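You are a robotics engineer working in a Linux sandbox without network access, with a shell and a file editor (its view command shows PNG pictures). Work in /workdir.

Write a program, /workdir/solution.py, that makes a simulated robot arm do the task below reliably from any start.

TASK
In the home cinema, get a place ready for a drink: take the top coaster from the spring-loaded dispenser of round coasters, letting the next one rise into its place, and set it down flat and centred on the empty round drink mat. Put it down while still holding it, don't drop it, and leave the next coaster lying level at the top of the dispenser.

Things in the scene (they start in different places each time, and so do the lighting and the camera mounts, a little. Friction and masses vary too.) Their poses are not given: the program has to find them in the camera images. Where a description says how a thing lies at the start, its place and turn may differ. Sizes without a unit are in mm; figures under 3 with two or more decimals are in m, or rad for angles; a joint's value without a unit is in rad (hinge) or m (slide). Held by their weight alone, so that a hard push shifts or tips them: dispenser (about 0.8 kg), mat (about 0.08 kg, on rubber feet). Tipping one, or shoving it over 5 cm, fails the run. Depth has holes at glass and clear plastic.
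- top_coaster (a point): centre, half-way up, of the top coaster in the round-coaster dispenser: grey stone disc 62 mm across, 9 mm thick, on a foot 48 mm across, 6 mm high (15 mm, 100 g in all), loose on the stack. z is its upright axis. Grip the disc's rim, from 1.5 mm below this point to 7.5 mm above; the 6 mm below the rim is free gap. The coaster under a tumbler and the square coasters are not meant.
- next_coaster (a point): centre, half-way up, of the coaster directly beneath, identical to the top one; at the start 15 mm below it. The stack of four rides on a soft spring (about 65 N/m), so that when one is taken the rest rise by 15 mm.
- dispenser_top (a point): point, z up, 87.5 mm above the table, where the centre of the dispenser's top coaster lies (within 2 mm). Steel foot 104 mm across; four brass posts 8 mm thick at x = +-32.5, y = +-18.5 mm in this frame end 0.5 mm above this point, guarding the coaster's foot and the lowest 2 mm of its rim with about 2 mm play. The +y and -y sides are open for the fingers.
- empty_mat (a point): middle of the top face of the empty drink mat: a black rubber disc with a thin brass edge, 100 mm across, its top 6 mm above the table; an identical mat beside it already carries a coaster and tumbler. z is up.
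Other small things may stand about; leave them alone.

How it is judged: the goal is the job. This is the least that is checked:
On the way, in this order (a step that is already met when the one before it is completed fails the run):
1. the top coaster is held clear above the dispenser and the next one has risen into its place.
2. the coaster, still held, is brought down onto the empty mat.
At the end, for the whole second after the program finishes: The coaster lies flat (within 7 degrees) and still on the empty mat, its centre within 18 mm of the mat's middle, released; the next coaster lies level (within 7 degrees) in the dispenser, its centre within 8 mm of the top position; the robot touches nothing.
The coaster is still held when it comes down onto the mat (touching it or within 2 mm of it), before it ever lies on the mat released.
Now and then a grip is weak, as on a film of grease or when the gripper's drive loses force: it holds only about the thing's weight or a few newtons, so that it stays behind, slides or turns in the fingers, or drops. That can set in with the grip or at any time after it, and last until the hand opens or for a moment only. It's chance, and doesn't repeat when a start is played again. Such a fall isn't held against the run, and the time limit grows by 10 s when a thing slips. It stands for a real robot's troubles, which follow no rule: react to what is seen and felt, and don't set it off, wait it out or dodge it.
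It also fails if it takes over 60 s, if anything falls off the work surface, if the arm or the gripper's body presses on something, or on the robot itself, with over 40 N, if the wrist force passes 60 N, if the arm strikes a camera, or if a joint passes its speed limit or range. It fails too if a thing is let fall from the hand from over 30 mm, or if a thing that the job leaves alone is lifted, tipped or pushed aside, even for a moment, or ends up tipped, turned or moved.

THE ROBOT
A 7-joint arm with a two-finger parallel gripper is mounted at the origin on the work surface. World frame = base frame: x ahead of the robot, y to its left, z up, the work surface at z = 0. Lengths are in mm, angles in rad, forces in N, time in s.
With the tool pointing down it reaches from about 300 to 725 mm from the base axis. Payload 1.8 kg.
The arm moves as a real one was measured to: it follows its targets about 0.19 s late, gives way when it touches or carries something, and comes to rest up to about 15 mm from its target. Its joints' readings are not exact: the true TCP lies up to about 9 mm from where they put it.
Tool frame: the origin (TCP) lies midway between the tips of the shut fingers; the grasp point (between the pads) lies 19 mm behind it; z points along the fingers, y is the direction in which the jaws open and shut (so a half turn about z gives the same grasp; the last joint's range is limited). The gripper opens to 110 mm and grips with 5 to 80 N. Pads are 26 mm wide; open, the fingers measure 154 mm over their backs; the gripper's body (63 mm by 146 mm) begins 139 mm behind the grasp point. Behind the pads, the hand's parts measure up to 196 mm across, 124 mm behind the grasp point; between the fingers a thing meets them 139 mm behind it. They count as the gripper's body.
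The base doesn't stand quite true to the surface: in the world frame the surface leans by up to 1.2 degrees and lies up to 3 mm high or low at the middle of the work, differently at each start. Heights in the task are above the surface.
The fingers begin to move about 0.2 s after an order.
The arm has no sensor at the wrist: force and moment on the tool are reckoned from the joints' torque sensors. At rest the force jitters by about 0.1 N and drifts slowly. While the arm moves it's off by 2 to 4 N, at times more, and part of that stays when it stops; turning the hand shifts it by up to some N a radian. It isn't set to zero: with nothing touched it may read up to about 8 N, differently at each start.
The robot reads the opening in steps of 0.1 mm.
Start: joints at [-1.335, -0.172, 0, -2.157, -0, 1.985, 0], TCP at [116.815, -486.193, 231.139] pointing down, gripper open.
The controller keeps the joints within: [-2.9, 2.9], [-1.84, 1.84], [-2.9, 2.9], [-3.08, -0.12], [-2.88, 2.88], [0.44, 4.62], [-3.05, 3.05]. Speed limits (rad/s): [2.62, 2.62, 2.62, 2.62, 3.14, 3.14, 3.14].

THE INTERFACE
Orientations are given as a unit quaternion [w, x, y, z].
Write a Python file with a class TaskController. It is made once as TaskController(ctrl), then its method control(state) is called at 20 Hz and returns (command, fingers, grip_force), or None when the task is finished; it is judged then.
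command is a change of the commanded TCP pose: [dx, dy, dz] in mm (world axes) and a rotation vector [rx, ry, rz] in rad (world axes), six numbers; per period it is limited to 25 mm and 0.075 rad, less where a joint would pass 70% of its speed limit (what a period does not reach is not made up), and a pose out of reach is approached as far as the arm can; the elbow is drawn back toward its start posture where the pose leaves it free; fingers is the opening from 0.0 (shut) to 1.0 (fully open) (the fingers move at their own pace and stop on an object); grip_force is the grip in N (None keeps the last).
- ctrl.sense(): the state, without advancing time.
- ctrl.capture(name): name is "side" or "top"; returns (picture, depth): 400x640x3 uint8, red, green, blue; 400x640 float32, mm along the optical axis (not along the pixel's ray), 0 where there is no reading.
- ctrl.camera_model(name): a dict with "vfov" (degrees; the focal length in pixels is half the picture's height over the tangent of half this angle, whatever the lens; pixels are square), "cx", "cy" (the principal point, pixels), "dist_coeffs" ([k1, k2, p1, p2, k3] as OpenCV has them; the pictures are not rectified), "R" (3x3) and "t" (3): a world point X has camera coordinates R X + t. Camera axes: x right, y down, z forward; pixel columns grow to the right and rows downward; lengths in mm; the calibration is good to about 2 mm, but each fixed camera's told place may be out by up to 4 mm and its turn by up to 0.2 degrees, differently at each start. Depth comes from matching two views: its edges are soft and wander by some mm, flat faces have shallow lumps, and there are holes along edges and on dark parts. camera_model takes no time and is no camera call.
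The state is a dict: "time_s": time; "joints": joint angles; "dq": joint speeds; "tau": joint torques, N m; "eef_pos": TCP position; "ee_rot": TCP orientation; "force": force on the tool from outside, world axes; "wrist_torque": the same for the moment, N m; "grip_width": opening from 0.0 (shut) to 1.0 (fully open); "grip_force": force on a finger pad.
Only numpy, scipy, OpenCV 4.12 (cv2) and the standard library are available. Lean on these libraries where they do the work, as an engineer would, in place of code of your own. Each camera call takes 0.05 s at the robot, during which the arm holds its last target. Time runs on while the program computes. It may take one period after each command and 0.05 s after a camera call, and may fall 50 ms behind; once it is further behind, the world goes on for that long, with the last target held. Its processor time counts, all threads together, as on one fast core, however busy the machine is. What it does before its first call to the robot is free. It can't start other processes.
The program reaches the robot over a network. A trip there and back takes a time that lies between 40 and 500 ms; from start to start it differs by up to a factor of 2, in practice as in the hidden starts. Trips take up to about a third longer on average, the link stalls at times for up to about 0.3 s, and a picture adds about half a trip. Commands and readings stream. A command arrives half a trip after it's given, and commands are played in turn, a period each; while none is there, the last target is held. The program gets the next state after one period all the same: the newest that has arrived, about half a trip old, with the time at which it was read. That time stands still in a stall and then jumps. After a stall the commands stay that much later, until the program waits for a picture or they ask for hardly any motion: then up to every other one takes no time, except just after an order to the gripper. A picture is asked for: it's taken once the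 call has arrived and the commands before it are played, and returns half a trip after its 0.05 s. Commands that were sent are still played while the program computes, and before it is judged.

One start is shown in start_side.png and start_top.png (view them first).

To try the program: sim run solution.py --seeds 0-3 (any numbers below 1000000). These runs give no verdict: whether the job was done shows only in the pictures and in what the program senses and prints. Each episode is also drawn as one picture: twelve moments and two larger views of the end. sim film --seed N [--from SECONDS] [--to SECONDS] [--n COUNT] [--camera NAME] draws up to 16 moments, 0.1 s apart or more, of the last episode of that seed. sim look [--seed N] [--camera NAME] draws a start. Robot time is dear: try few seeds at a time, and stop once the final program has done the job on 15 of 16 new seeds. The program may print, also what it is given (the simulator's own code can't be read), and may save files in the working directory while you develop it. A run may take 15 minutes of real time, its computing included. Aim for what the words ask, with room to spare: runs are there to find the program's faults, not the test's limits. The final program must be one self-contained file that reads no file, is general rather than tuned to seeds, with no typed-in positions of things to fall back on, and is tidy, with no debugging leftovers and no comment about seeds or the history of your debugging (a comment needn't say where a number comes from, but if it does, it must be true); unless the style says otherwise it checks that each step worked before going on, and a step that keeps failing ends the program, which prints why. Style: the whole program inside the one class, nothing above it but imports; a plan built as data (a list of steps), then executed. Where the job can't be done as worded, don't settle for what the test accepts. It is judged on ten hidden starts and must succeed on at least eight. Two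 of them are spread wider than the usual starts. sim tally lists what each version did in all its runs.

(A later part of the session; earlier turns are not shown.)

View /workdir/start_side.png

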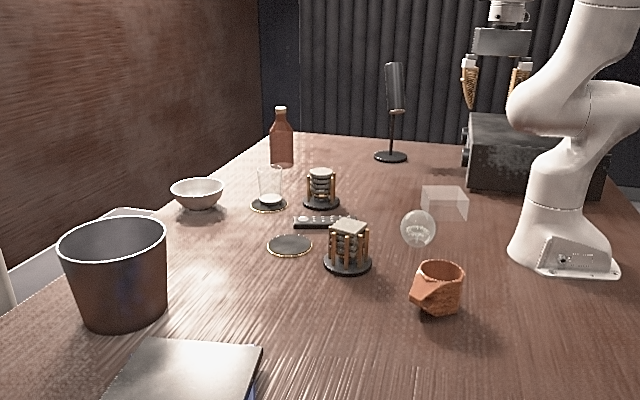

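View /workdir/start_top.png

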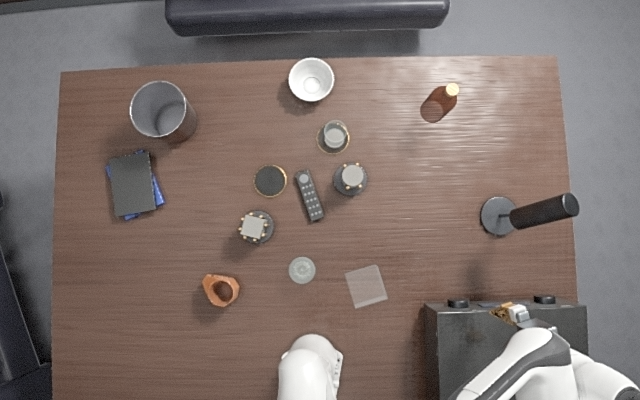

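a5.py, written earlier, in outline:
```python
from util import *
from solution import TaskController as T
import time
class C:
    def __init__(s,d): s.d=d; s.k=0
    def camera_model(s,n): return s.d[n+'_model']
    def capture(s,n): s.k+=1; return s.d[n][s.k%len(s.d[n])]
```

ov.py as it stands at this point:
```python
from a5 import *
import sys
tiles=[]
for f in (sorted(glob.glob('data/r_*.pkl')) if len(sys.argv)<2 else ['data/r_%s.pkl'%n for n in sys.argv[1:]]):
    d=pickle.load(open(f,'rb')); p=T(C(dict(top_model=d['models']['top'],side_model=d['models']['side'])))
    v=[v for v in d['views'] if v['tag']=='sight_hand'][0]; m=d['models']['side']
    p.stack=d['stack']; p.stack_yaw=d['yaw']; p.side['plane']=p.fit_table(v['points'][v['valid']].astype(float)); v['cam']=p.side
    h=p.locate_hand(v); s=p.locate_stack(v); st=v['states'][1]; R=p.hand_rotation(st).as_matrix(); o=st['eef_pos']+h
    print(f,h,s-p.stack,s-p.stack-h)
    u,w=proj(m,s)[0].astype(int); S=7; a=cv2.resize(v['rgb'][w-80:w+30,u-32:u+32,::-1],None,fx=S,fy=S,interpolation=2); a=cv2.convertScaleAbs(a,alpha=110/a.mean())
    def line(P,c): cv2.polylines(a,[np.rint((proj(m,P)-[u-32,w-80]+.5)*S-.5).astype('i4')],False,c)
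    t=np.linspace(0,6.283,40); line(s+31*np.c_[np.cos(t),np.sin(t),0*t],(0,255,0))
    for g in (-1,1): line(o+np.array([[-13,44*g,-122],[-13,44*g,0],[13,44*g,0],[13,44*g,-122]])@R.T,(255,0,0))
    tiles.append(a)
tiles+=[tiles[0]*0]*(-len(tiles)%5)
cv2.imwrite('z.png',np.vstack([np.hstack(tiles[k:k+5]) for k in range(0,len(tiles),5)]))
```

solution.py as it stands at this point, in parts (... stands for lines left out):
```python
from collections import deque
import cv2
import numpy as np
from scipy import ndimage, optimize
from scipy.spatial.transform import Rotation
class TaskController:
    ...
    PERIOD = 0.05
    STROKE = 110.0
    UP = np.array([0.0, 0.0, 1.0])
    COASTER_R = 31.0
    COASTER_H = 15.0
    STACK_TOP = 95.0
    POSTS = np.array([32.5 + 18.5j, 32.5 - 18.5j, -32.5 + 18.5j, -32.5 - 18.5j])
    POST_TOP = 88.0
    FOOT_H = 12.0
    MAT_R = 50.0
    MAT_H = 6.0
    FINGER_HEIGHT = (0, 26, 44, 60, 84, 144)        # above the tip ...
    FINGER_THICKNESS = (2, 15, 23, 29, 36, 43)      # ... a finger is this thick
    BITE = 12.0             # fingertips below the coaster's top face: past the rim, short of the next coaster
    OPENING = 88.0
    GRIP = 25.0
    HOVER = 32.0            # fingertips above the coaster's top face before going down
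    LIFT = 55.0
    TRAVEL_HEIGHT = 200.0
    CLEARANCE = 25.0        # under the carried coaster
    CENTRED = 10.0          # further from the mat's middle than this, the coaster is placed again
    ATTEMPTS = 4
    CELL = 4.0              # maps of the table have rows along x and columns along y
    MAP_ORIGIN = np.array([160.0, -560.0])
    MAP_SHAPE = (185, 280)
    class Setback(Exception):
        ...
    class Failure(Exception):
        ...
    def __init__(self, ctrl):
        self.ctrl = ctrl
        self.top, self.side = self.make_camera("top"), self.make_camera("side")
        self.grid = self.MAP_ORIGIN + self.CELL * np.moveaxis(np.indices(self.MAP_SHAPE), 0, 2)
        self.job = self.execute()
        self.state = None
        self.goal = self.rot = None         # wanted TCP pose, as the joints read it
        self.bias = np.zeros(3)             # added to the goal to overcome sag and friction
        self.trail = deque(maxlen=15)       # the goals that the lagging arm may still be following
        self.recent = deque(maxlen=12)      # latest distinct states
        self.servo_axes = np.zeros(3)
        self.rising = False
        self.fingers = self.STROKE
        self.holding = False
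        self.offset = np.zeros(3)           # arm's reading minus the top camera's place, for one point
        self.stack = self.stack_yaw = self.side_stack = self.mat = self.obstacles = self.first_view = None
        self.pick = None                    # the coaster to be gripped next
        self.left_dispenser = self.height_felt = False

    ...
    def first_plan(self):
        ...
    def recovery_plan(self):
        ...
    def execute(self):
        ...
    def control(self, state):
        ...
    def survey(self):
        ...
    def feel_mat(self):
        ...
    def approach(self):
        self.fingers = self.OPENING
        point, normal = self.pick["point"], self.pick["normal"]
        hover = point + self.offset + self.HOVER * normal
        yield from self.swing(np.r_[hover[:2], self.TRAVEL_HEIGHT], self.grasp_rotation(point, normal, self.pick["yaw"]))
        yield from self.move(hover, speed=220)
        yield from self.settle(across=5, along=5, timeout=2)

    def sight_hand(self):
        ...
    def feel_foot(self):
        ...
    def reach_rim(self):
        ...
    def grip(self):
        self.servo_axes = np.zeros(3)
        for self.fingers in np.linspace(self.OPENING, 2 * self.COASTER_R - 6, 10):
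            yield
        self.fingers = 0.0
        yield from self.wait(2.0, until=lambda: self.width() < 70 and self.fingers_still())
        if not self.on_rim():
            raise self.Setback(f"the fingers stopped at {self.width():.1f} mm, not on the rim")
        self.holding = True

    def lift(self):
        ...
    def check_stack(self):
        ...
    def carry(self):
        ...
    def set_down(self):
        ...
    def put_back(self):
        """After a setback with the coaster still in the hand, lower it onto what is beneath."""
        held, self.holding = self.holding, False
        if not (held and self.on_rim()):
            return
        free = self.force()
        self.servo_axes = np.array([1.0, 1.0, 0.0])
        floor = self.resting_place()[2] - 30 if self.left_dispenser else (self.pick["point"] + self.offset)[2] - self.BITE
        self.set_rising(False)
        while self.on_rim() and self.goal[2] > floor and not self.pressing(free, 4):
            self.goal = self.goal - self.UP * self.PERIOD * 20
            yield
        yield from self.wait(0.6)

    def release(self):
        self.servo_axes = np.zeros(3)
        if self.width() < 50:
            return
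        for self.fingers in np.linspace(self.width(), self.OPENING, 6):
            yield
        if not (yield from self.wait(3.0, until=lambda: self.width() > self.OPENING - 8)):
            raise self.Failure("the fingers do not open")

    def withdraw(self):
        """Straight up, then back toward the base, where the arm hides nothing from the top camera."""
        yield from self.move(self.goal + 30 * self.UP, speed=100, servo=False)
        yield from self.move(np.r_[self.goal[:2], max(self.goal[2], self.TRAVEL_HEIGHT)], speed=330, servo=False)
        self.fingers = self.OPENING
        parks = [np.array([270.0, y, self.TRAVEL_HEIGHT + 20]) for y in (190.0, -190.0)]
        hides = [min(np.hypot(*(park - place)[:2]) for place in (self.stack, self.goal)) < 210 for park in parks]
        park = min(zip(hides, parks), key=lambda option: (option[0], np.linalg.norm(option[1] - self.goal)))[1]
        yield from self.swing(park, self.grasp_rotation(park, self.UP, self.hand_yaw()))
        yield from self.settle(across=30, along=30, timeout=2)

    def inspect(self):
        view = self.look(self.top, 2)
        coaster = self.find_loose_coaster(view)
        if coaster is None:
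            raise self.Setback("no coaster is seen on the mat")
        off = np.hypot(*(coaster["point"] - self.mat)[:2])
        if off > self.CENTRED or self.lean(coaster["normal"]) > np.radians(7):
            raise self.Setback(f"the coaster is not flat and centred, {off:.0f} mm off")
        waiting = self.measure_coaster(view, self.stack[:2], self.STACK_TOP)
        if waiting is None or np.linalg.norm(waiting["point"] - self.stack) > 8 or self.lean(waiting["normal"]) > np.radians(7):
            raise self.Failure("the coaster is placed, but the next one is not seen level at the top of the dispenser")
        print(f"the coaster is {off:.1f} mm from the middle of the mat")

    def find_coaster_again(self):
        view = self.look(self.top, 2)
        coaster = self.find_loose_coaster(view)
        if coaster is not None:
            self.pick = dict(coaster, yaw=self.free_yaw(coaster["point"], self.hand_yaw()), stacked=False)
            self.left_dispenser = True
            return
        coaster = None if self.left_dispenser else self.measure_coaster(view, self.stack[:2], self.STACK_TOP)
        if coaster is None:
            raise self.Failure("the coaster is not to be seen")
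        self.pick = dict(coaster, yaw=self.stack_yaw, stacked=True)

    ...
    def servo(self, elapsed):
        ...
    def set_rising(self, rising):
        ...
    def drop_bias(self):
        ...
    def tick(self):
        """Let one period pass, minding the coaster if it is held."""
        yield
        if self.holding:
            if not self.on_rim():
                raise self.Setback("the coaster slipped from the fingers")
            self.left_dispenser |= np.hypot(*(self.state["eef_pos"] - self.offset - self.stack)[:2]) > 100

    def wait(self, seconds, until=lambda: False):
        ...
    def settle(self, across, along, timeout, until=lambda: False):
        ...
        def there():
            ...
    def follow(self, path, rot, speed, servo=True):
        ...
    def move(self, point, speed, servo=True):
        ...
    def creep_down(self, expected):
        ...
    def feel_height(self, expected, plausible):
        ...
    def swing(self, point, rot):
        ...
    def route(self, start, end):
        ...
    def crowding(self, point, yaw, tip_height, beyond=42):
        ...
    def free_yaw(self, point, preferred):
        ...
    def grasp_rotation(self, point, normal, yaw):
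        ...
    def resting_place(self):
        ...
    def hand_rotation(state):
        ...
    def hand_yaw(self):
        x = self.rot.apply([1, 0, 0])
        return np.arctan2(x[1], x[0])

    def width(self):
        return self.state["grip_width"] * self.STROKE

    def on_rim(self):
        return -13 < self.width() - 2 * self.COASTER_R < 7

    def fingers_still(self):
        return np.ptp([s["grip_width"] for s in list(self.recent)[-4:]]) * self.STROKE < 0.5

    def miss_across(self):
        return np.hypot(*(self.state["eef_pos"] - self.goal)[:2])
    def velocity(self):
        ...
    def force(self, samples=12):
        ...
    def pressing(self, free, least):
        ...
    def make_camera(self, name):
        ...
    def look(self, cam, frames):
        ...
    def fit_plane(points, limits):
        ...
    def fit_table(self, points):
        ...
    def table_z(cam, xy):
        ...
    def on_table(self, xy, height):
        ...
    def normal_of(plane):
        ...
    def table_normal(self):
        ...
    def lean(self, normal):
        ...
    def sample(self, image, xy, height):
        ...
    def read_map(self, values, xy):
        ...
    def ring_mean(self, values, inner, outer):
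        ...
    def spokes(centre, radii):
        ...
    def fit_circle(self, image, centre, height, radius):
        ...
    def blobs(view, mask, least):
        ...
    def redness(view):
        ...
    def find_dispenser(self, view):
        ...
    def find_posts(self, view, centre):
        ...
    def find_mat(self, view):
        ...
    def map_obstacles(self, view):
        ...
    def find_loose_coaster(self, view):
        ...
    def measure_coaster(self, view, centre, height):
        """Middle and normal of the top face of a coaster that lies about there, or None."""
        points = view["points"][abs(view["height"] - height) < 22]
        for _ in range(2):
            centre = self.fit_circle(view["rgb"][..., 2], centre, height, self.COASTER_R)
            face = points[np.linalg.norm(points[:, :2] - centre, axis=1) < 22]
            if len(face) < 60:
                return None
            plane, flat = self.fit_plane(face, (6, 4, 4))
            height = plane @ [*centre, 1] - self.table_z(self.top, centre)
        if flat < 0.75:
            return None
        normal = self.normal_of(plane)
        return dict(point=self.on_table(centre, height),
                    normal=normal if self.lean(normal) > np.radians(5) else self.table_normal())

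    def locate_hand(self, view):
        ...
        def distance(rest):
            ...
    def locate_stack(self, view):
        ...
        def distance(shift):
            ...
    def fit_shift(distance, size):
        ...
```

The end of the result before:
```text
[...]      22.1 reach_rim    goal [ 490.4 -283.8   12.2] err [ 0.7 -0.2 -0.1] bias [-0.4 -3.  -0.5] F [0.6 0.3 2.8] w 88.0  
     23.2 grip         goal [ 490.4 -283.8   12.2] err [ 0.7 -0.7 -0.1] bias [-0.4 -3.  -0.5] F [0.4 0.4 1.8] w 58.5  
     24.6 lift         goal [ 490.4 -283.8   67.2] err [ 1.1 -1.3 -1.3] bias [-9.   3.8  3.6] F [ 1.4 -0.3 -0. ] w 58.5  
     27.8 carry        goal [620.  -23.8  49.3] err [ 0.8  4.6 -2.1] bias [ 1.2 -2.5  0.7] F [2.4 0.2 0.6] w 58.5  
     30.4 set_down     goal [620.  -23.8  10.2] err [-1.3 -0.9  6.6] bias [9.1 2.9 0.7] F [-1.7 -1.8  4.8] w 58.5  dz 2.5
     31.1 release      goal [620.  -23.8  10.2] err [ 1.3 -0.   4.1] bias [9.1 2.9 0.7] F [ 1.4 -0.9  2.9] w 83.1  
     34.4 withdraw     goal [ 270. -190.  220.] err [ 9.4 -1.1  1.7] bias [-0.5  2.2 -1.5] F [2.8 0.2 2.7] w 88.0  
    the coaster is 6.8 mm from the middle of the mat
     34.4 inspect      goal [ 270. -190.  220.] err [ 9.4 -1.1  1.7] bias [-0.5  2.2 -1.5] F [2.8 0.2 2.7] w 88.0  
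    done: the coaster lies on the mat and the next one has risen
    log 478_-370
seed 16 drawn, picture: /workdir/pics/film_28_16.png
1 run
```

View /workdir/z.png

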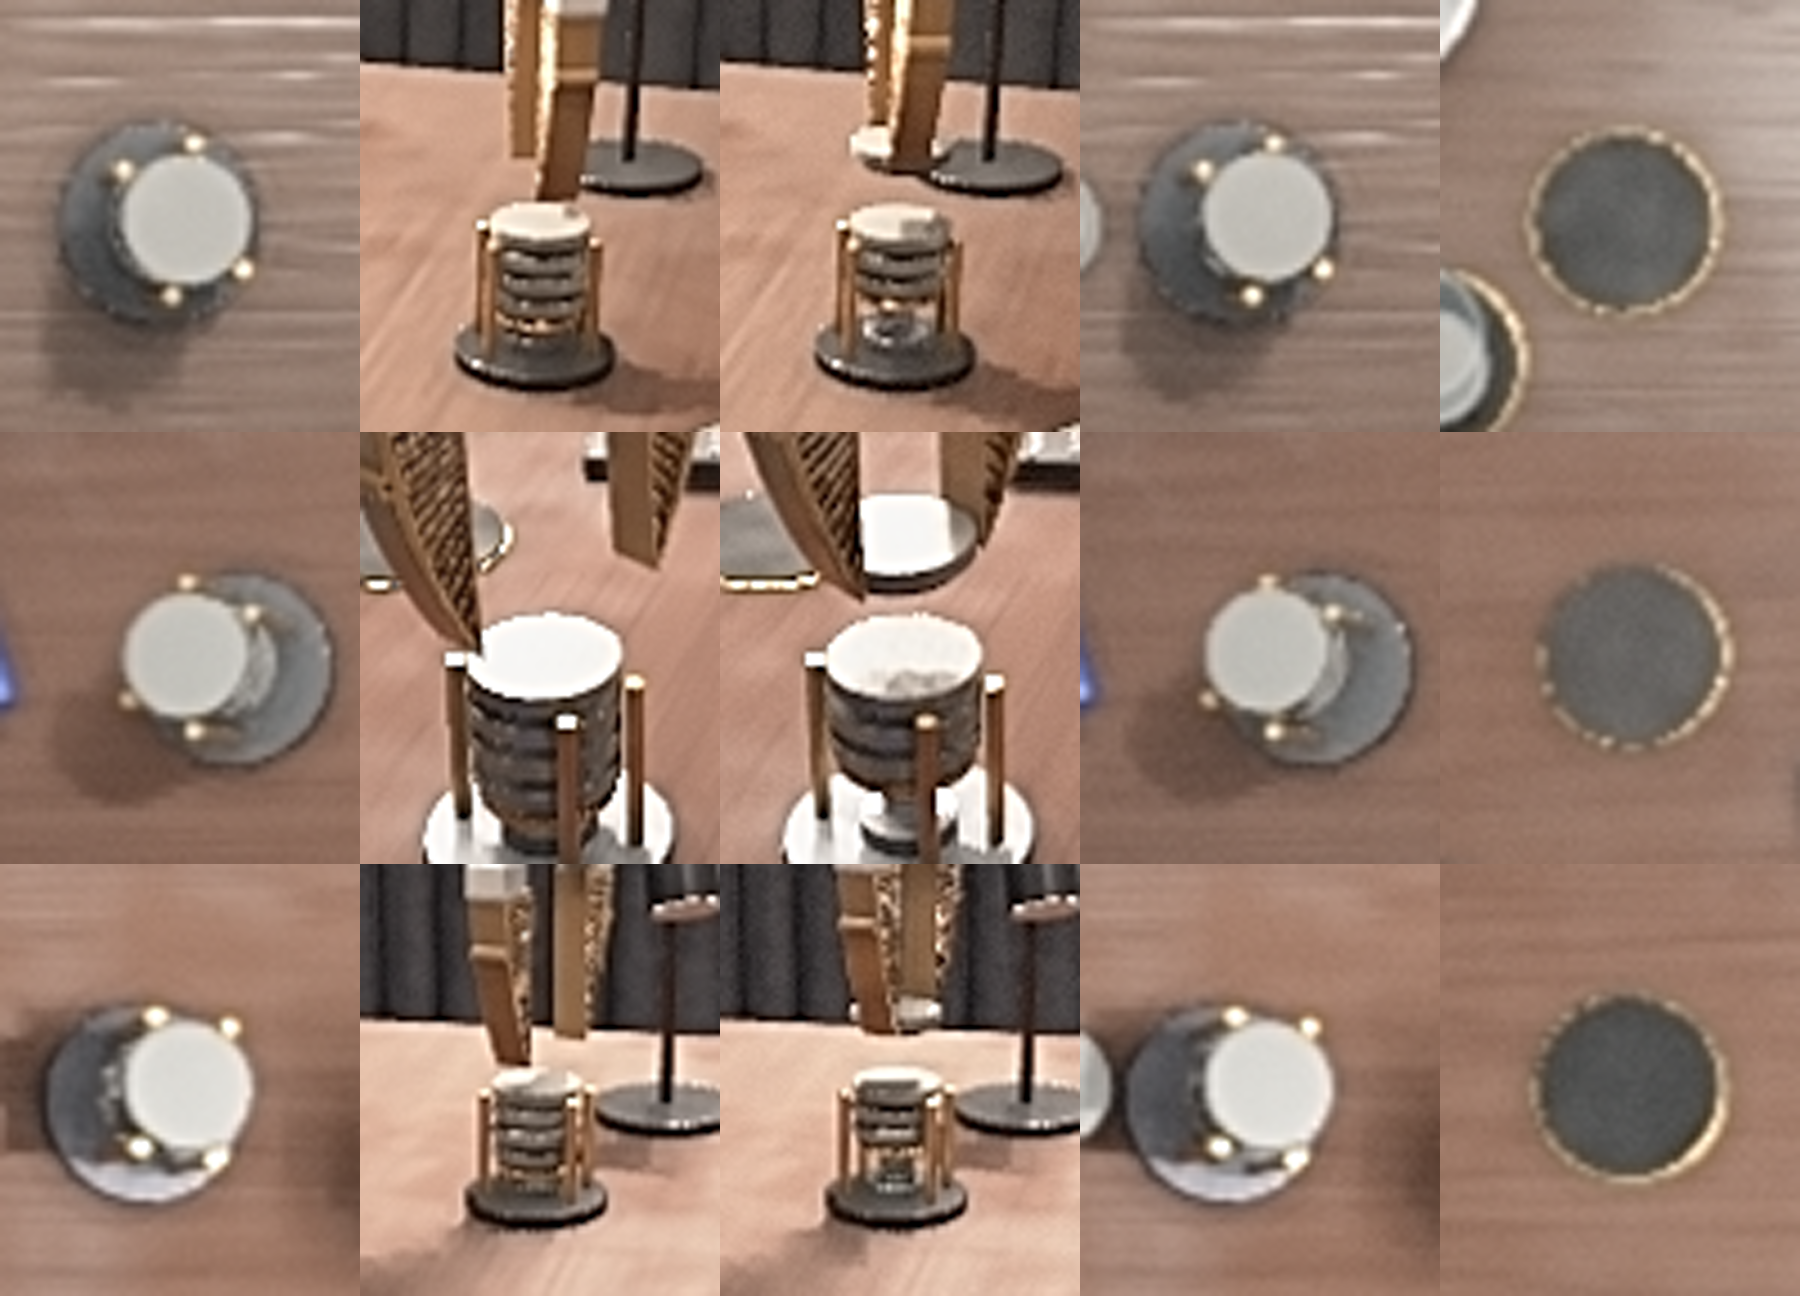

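```bash
cd /workdir; cat > v2.py <<'E'
from a5 import *
import sys
tiles=[]
for n in sys.argv[1:]:
    d=pickle.load(open('data/r_%s.pkl'%n,'rb')); p=T(C(dict(top_model=d['models']['top'],side_model=d['models']['side'])))
    v0=d['views'][0]; p.top['plane']=p.fit_table(v0['points'][::2,::2][v0['valid'][::2,::2]].astype(float)); p.first_view=v0; p.stack=d['stack']; p.mat=d['mat']
    for v in d['views'][1:]:
        if v['name']!='top': continue
        v['rgb']=v['rgb'].astype('f4'); c=p.find_loose_coaster(v)
        if c is None: continue
        r=np.linalg.norm(v['points'][...,:2]-c['point'][:2],axis=2)
        print(n,v['tag'],c['point'],round(np.degrees(p.lean(c['normal'])),1),np.array([np.nanmedian(v['height'][(r>a)&(r<a+3)&v['valid']]) for a in range(9,36,3)]),c.get('inverted'))
        u,w=proj(d['models']['top'],c['point'])[0].astype(int)
        h=cv2.applyColorMap(np.clip(np.nan_to_num(v['height'])*8+20,0,255).astype('u1'),cv2.COLORMAP_TURBO)
        tiles.append(np.vstack([cv2.resize(a[w-22:w+22,u-22:u+22],(240,240),interpolation=k) for a,k in ((v['rgb'][...,::-1].astype('u1'),2),(h,0))]))
cv2.imwrite('z.png',np.hstack(tiles))
E
python3 v2.py 420_-212 501_336 478_-370;  python3 - <<'E'
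import pickle,numpy as np
np.set_printoptions(precision=1,suppress=True,linewidth=200)
for n in ('420_-212','501_336'):
    L=pickle.load(open('/workdir/data/r_%s.pkl'%n,'rb'))['log']
    for a,l in zip(L,L[1:]):
        if l['tag'] in('grip','lift','carry') and l['grip_width']<.56 and (abs(a['grip_width']-l['grip_width'])>.001 or abs(a['grip_force']-l['grip_force'])>1): print(l['tag'],round(l['time_s'],2),l['eef_pos'],l['force'],round(l['grip_width']*110,1),round(l['grip_force'],1))
E
```

View /workdir/z.png

View /workdir/pics/film_27_15.png

```text
420_-212 find_coaster_again [ 419.6 -108.7   13.7] 7.0 [13.7 13.8 13.7 13.2 11.8  9.8  6.9  3.3  0.8] None
420_-212 inspect [722.8 -15.1  21.8] 0.0 [19.3 20.2 19.9 19.5 19.  16.  13.5 10.   7. ] None
420_-212 find_coaster_again [722.7 -15.1  22.6] 0.0 [20.4 21.6 20.5 20.6 19.2 16.5 13.5  9.6  6.9] None
420_-212 inspect [712.5 -26.6  22.6] 5.1 [20.5 21.3 20.8 19.3 18.7 15.3 12.7  9.1  6.8] None
501_336 find_coaster_again [519.3 214.7  15.5] 5.3 [14.6 15.  14.9 14.2 12.5 10.7  7.5  4.5  1.4] None
501_336 find_coaster_again [513.1 187.6  15.7] 0.0 [14.5 14.8 15.4 15.1 12.2  9.5  6.1  2.5  1.2] None
501_336 inspect [664.5 114.3  22.2] 0.0 [22.7 22.7 21.8 22.7 20.7 16.9 13.3 10.9  7.9] None
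478_-370 find_coaster_again [ 487.7 -280.9   17.4] 0.0 [15.3 16.5 16.1 15.2 16.  15.3 12.9  7.9  2.5] None
478_-370 inspect [611.4 -24.3  20.1] 0.0 [21.5 21.3 21.7 22.1 21.6 20.4 17.5 12.   8.3] None
grip 14.54 [ 425.3 -220.9   90.5] [ 1.5  2.6 -1.5] 59.3 8.6
grip 14.57 [ 425.3 -220.9   90.6] [ 1.7  2.3 -1.9] 58.5 25.0
grip 14.72 [ 425.3 -220.9   90.6] [ 1.9  2.5 -1.6] 57.3 18.6
grip 14.75 [ 425.3 -220.9   90.6] [ 1.8  2.4 -1.6] 58.8 7.9
grip 14.82 [ 425.3 -220.9   90.6] [ 1.8  2.4 -1.7] 59.3 6.1
lift 15.69 [ 425.2 -221.1  100.2] [ 1.9  1.4 -2.2] 59.1 5.9
lift 15.74 [ 425.1 -221.1  103.4] [ 2.7  0.5 -2.2] 56.1 25.0
carry 17.54 [ 428.3 -209.5  137.9] [ 2.2 -0.2 -1.4] 59.2 3.1
carry 17.81 [ 451.6 -191.5  136.5] [ 0.   2.2 -1.4] 56.4 0.0
grip 28.29 [ 423.7 -117.     6.1] [3.3 1.5 0.9] 60.7 1.4
grip 28.34 [ 423.6 -117.4    6. ] [2.2 2.4 1.8] 57.1 13.4
grip 28.4 [ 424.3 -117.8    6.4] [1.9 2.3 3. ] 49.7 27.4
grip 53.15 [727.9 -25.1  14.4] [ 1.8  1.7 -1.8] 58.8 8.8
grip 53.19 [727.9 -25.1  14.4] [ 2.3  1.6 -1.6] 56.4 25.1
grip 53.26 [727.9 -25.1  14.4] [ 2.3  1.6 -1.6] 56.2 25.0
grip 14.86 [504.1 338.1  89.9] [-2.4 -0.8  0.1] 60.6 1.7
grip 14.91 [504.1 338.   89.9] [-2.9 -0.8 -0.1] 58.5 25.0
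carry 18.17 [524.1 278.2 131.6] [-2.9 -0.3  2.8] 56.4 0.0
grip 27.31 [524.5 217.3   9. ] [-2.4 -0.6  1.3] 60.6 1.1
grip 27.34 [524.6 217.3   9. ] [-2.8 -0.4  0.9] 58.4 17.2
grip 27.43 [524.6 217.3   9. ] [-2.4 -0.1  1. ] 57.9 25.0
lift 29.03 [527.6 218.2  61.2] [-2.9 -1.1 -1.4] 55.3 20.1
lift 29.07 [527.6 218.2  61.7] [-3.9 -5.   1.7] 51.9 5.3
grip 41.52 [518.9 189.9   8.7] [-1.8 -0.3  2.1] 59.9 2.1
grip 41.57 [518.8 189.9   8.7] [-1.4 -0.5  2.1] 56.9 14.8
grip 41.62 [518.8 189.9   8.7] [-1.4 -0.2  2.1] 54.6 25.0
```

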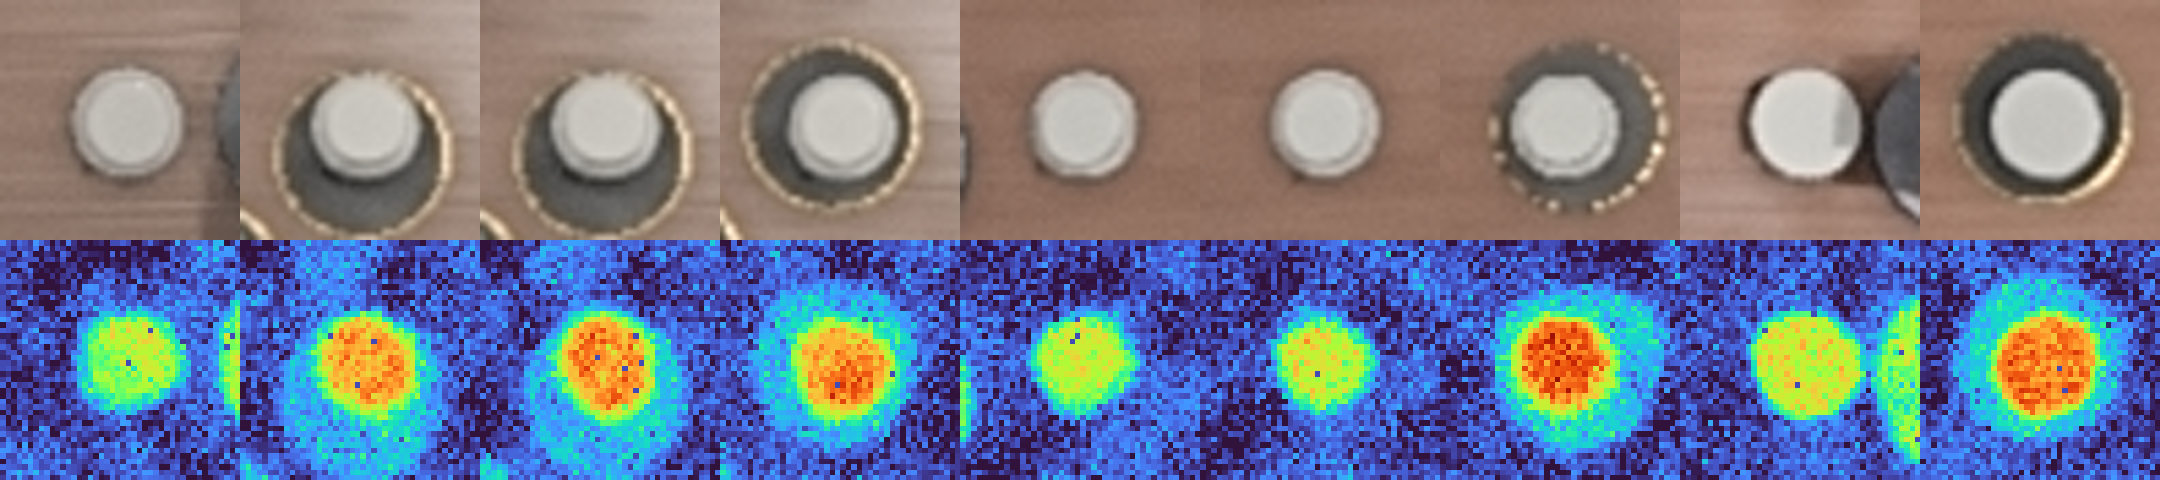

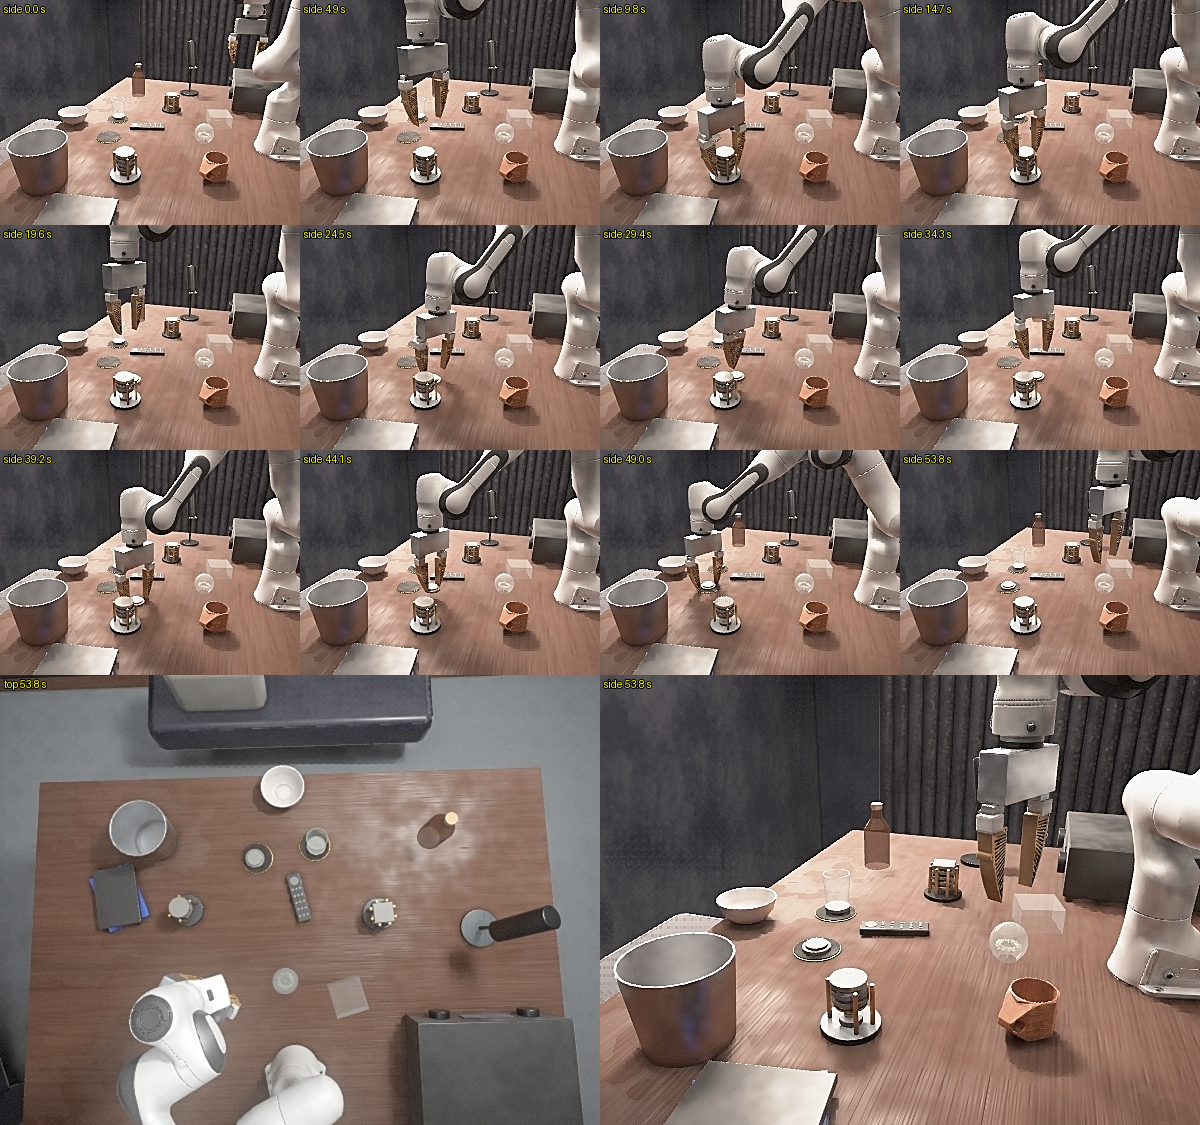

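```bash
cd /workdir; python3 - <<'E'
exec(open('/workdir/ed.py').read())
rep('''        if self.width() < 50:
            return
''','')
rep('''        if not self.on_rim():
            raise self.Setback(f"the fingers stopped''','''        if not -10 < self.width() - 2 * self.COASTER_R < 6:
            raise self.Setback(f"the fingers stopped''')
rep('''    def on_rim(self):
        return -13 < self.width() - 2 * self.COASTER_R < 7
''','''    def empty(self):
        return self.width() < 4
''')
rep("if not (held and self.on_rim()):","if not held or self.empty():")
rep("while self.on_rim() and self.goal[2] > floor and not self.pressing(free, 4):","while self.goal[2] > floor and not self.empty() and not self.pressing(free, 4):")
rep("            if not self.on_rim():\n","            if self.empty():\n")
rep('''        yield from self.move(self.goal + 30 * self.UP, speed=100, servo=False)
''','''        if self.goal[2] > self.TRAVEL_HEIGHT and np.hypot(*self.goal[:2]) < 340:
            return
        yield from self.move(self.goal + 30 * self.UP, speed=100, servo=False)
''')
rep('''        self.fingers = self.OPENING
        parks''','''        parks''')
rep('''        normal = self.normal_of(plane)
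        return dict(point=self.on_table(centre, height),
                    normal=normal if self.lean(normal) > np.radians(5) else self.table_normal())
''','''        border = points[abs(np.linalg.norm(points[:, :2] - centre, axis=1) - 26) < 2.5]
        inverted = len(border) > 20 and np.median(border[:, :2] @ plane[:2] + plane[2] - border[:, 2]) > 3.3
        normal = self.normal_of(plane)
        level = self.lean(normal) < np.radians(10 if inverted else 7)
        return dict(point=self.on_table(centre, height), normal=self.table_normal() if level else normal,
                    level=level, inverted=inverted)
''')
rep('''"""Middle and normal of the top face of a coaster that lies about there, or None."""''','''"""Middle and normal of the upper face of a coaster that lies about there, or None.

        A coaster that has landed upside down shows its foot: its border is lower than its middle.
        """''')
rep('''off > self.CENTRED or self.lean(coaster["normal"]) > np.radians(7):''','''off > self.CENTRED or not coaster["level"]:''')
rep('''or self.lean(waiting["normal"]) > np.radians(7):''','''or not waiting["level"]:''')
rep('''        print(f"the coaster is {off''','''        if coaster["inverted"] and self.overturned:
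            raise self.Failure("the coaster is on the mat, but it turned over when it fell and lies upside down")
        print(f"the coaster is {off''')
rep('''            self.left_dispenser = True
            return
''','''            self.left_dispenser, self.overturned = True, coaster["inverted"]
            if self.overturned:
                self.pick["point"] = coaster["point"] - 1.5 * self.UP
            return
''')
rep("self.left_dispenser = self.height_felt = False","self.left_dispenser = self.overturned = self.height_felt = False")
open('/workdir/solution.py','w').write(s)
E
cat > a6.py <<'E'
from a5 import *
rng=np.random.default_rng(0)
for f in sorted(glob.glob('data/r_*.pkl')):
    d=pickle.load(open(f,'rb')); p=T(C(dict(top_model=d['models']['top'],side_model=d['models']['side'])))
    v0=d['views'][0]; p.top['plane']=p.fit_table(v0['points'][::2,::2][v0['valid'][::2,::2]].astype(float)); p.first_view=v0; p.stack=d['stack']; p.mat=d['mat']
    o=[]
    for gain,noise,holes in ((1,0,0),(.25,2,1),(1.4,1,0)):
        v=dict(v0); v['rgb']=np.clip(v0['rgb']*gain+rng.normal(0,1,v0['rgb'].shape)*noise,0,255).astype('f4')
        if holes:
            k=(v0['rgb'].mean(2)<100)&(cv2.GaussianBlur(rng.normal(0,1,(400,640)),(0,0),2)>0); v['valid']=v0['valid']&~k; v['height']=np.where(k,np.nan,v0['height'])
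        try:
            c=p.find_dispenser(v); o+=[np.hypot(*(c-p.stack[:2])),np.degrees(p.find_posts(v,c)-d['yaw']),np.hypot(*(p.find_mat(v)-p.mat[:2]))]
        except Exception as e: print(gain,e)
    leans=[]; lean=p.lean
    def L(n): leans.append(np.degrees(lean(n))); return lean(n)
    p.lean=L; inv=[]
    for v in d['views'][1:]:
        if v['name']=='top':
            v['rgb']=v['rgb'].astype('f4'); c=p.find_loose_coaster(v); w=p.measure_coaster(v,p.stack[:2],95); inv.append(None if c is None else int(c['inverted']))
    print(f[7:-4],np.array(o),np.array(leans),inv)
E
python3 a6.py
```

```text
335_-277 [ 0.2  0.   0.1  0.2  0.   4.1  0.  -6.   0.3] [ 1.5 13.9] [0]
365_336 [ 0.1  0.   0.   0.2 -2.   3.1  0.   0.   0.1] [0.5 2.2 1.5] [None, 0]
390_301 [ 0.   0.   0.   0.   4.   0.6  0.2 12.   0. ] [5.  1.8] [0]
406_143 [ 0.1  0.   0.   0.1  2.   2.4  0.4 -4.   0.1] [2.3 2.4 0.9] [None, 0]
420_-212 [0.  0.  0.1 0.1 0.  1.  0.1 6.  0.1] [7.  1.1 3.  0.9 1.5 2.2 5.1 1.8] [1, 1, 1, 1]
442_-206 [ 0.   0.   0.2  0.5 -4.   2.   0.3 -6.   0.2] [2.8 2.5 4.5 1.4] [0, 0]
473_-148 [ 0.2  0.   0.1  0.6 -4.   0.9  0.4 -6.   0.2] [3.9 2.1] [0]
478_-370 [ 0.1  0.   0.1  0.4 10.   0.7  0.7 -4.   0.3] [1.2 1.7 1.2 0.6] [0, 0]
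480_-284 [ 0.   0.   0.2  0.   2.   3.4  0.4 -6.   0.2] [2.4 1.2] [0]
487_-287 [  0.    0.    0.2   0.2   0.    1.7   0.3 -10.    0.1] [3.7 3.1 4.6 3.3] [0, 0]
499_219 [0.1 0.  0.1 0.3 0.  2.1 0.3 4.  0.3] [2.5 4. ] [0]
501_336 [ 0.   0.   0.3  0.1  4.   1.6  0.2 -4.   0.4] [5.3 1.2 4.1 1.9 3.5 2.4] [1, 1, 1]
520_189 [ 0.   0.   0.2  0.4 -2.   1.   0.   2.   0.2] [5.7 2.1] [0]
527_195 [  0.1  -2.    0.2   0.2  -2.    0.8   0.2 -10.    0.3] [3.6 1.5] [0]
536_321 [0.  0.  0.2 0.  2.  0.4 0.  0.  0.3] [4.9 3.8] [0]
542_-172 [ 0.   0.   0.3  0.2  0.   0.7  0.2 -4.   0.4] [1.8 3.5] [0]
```

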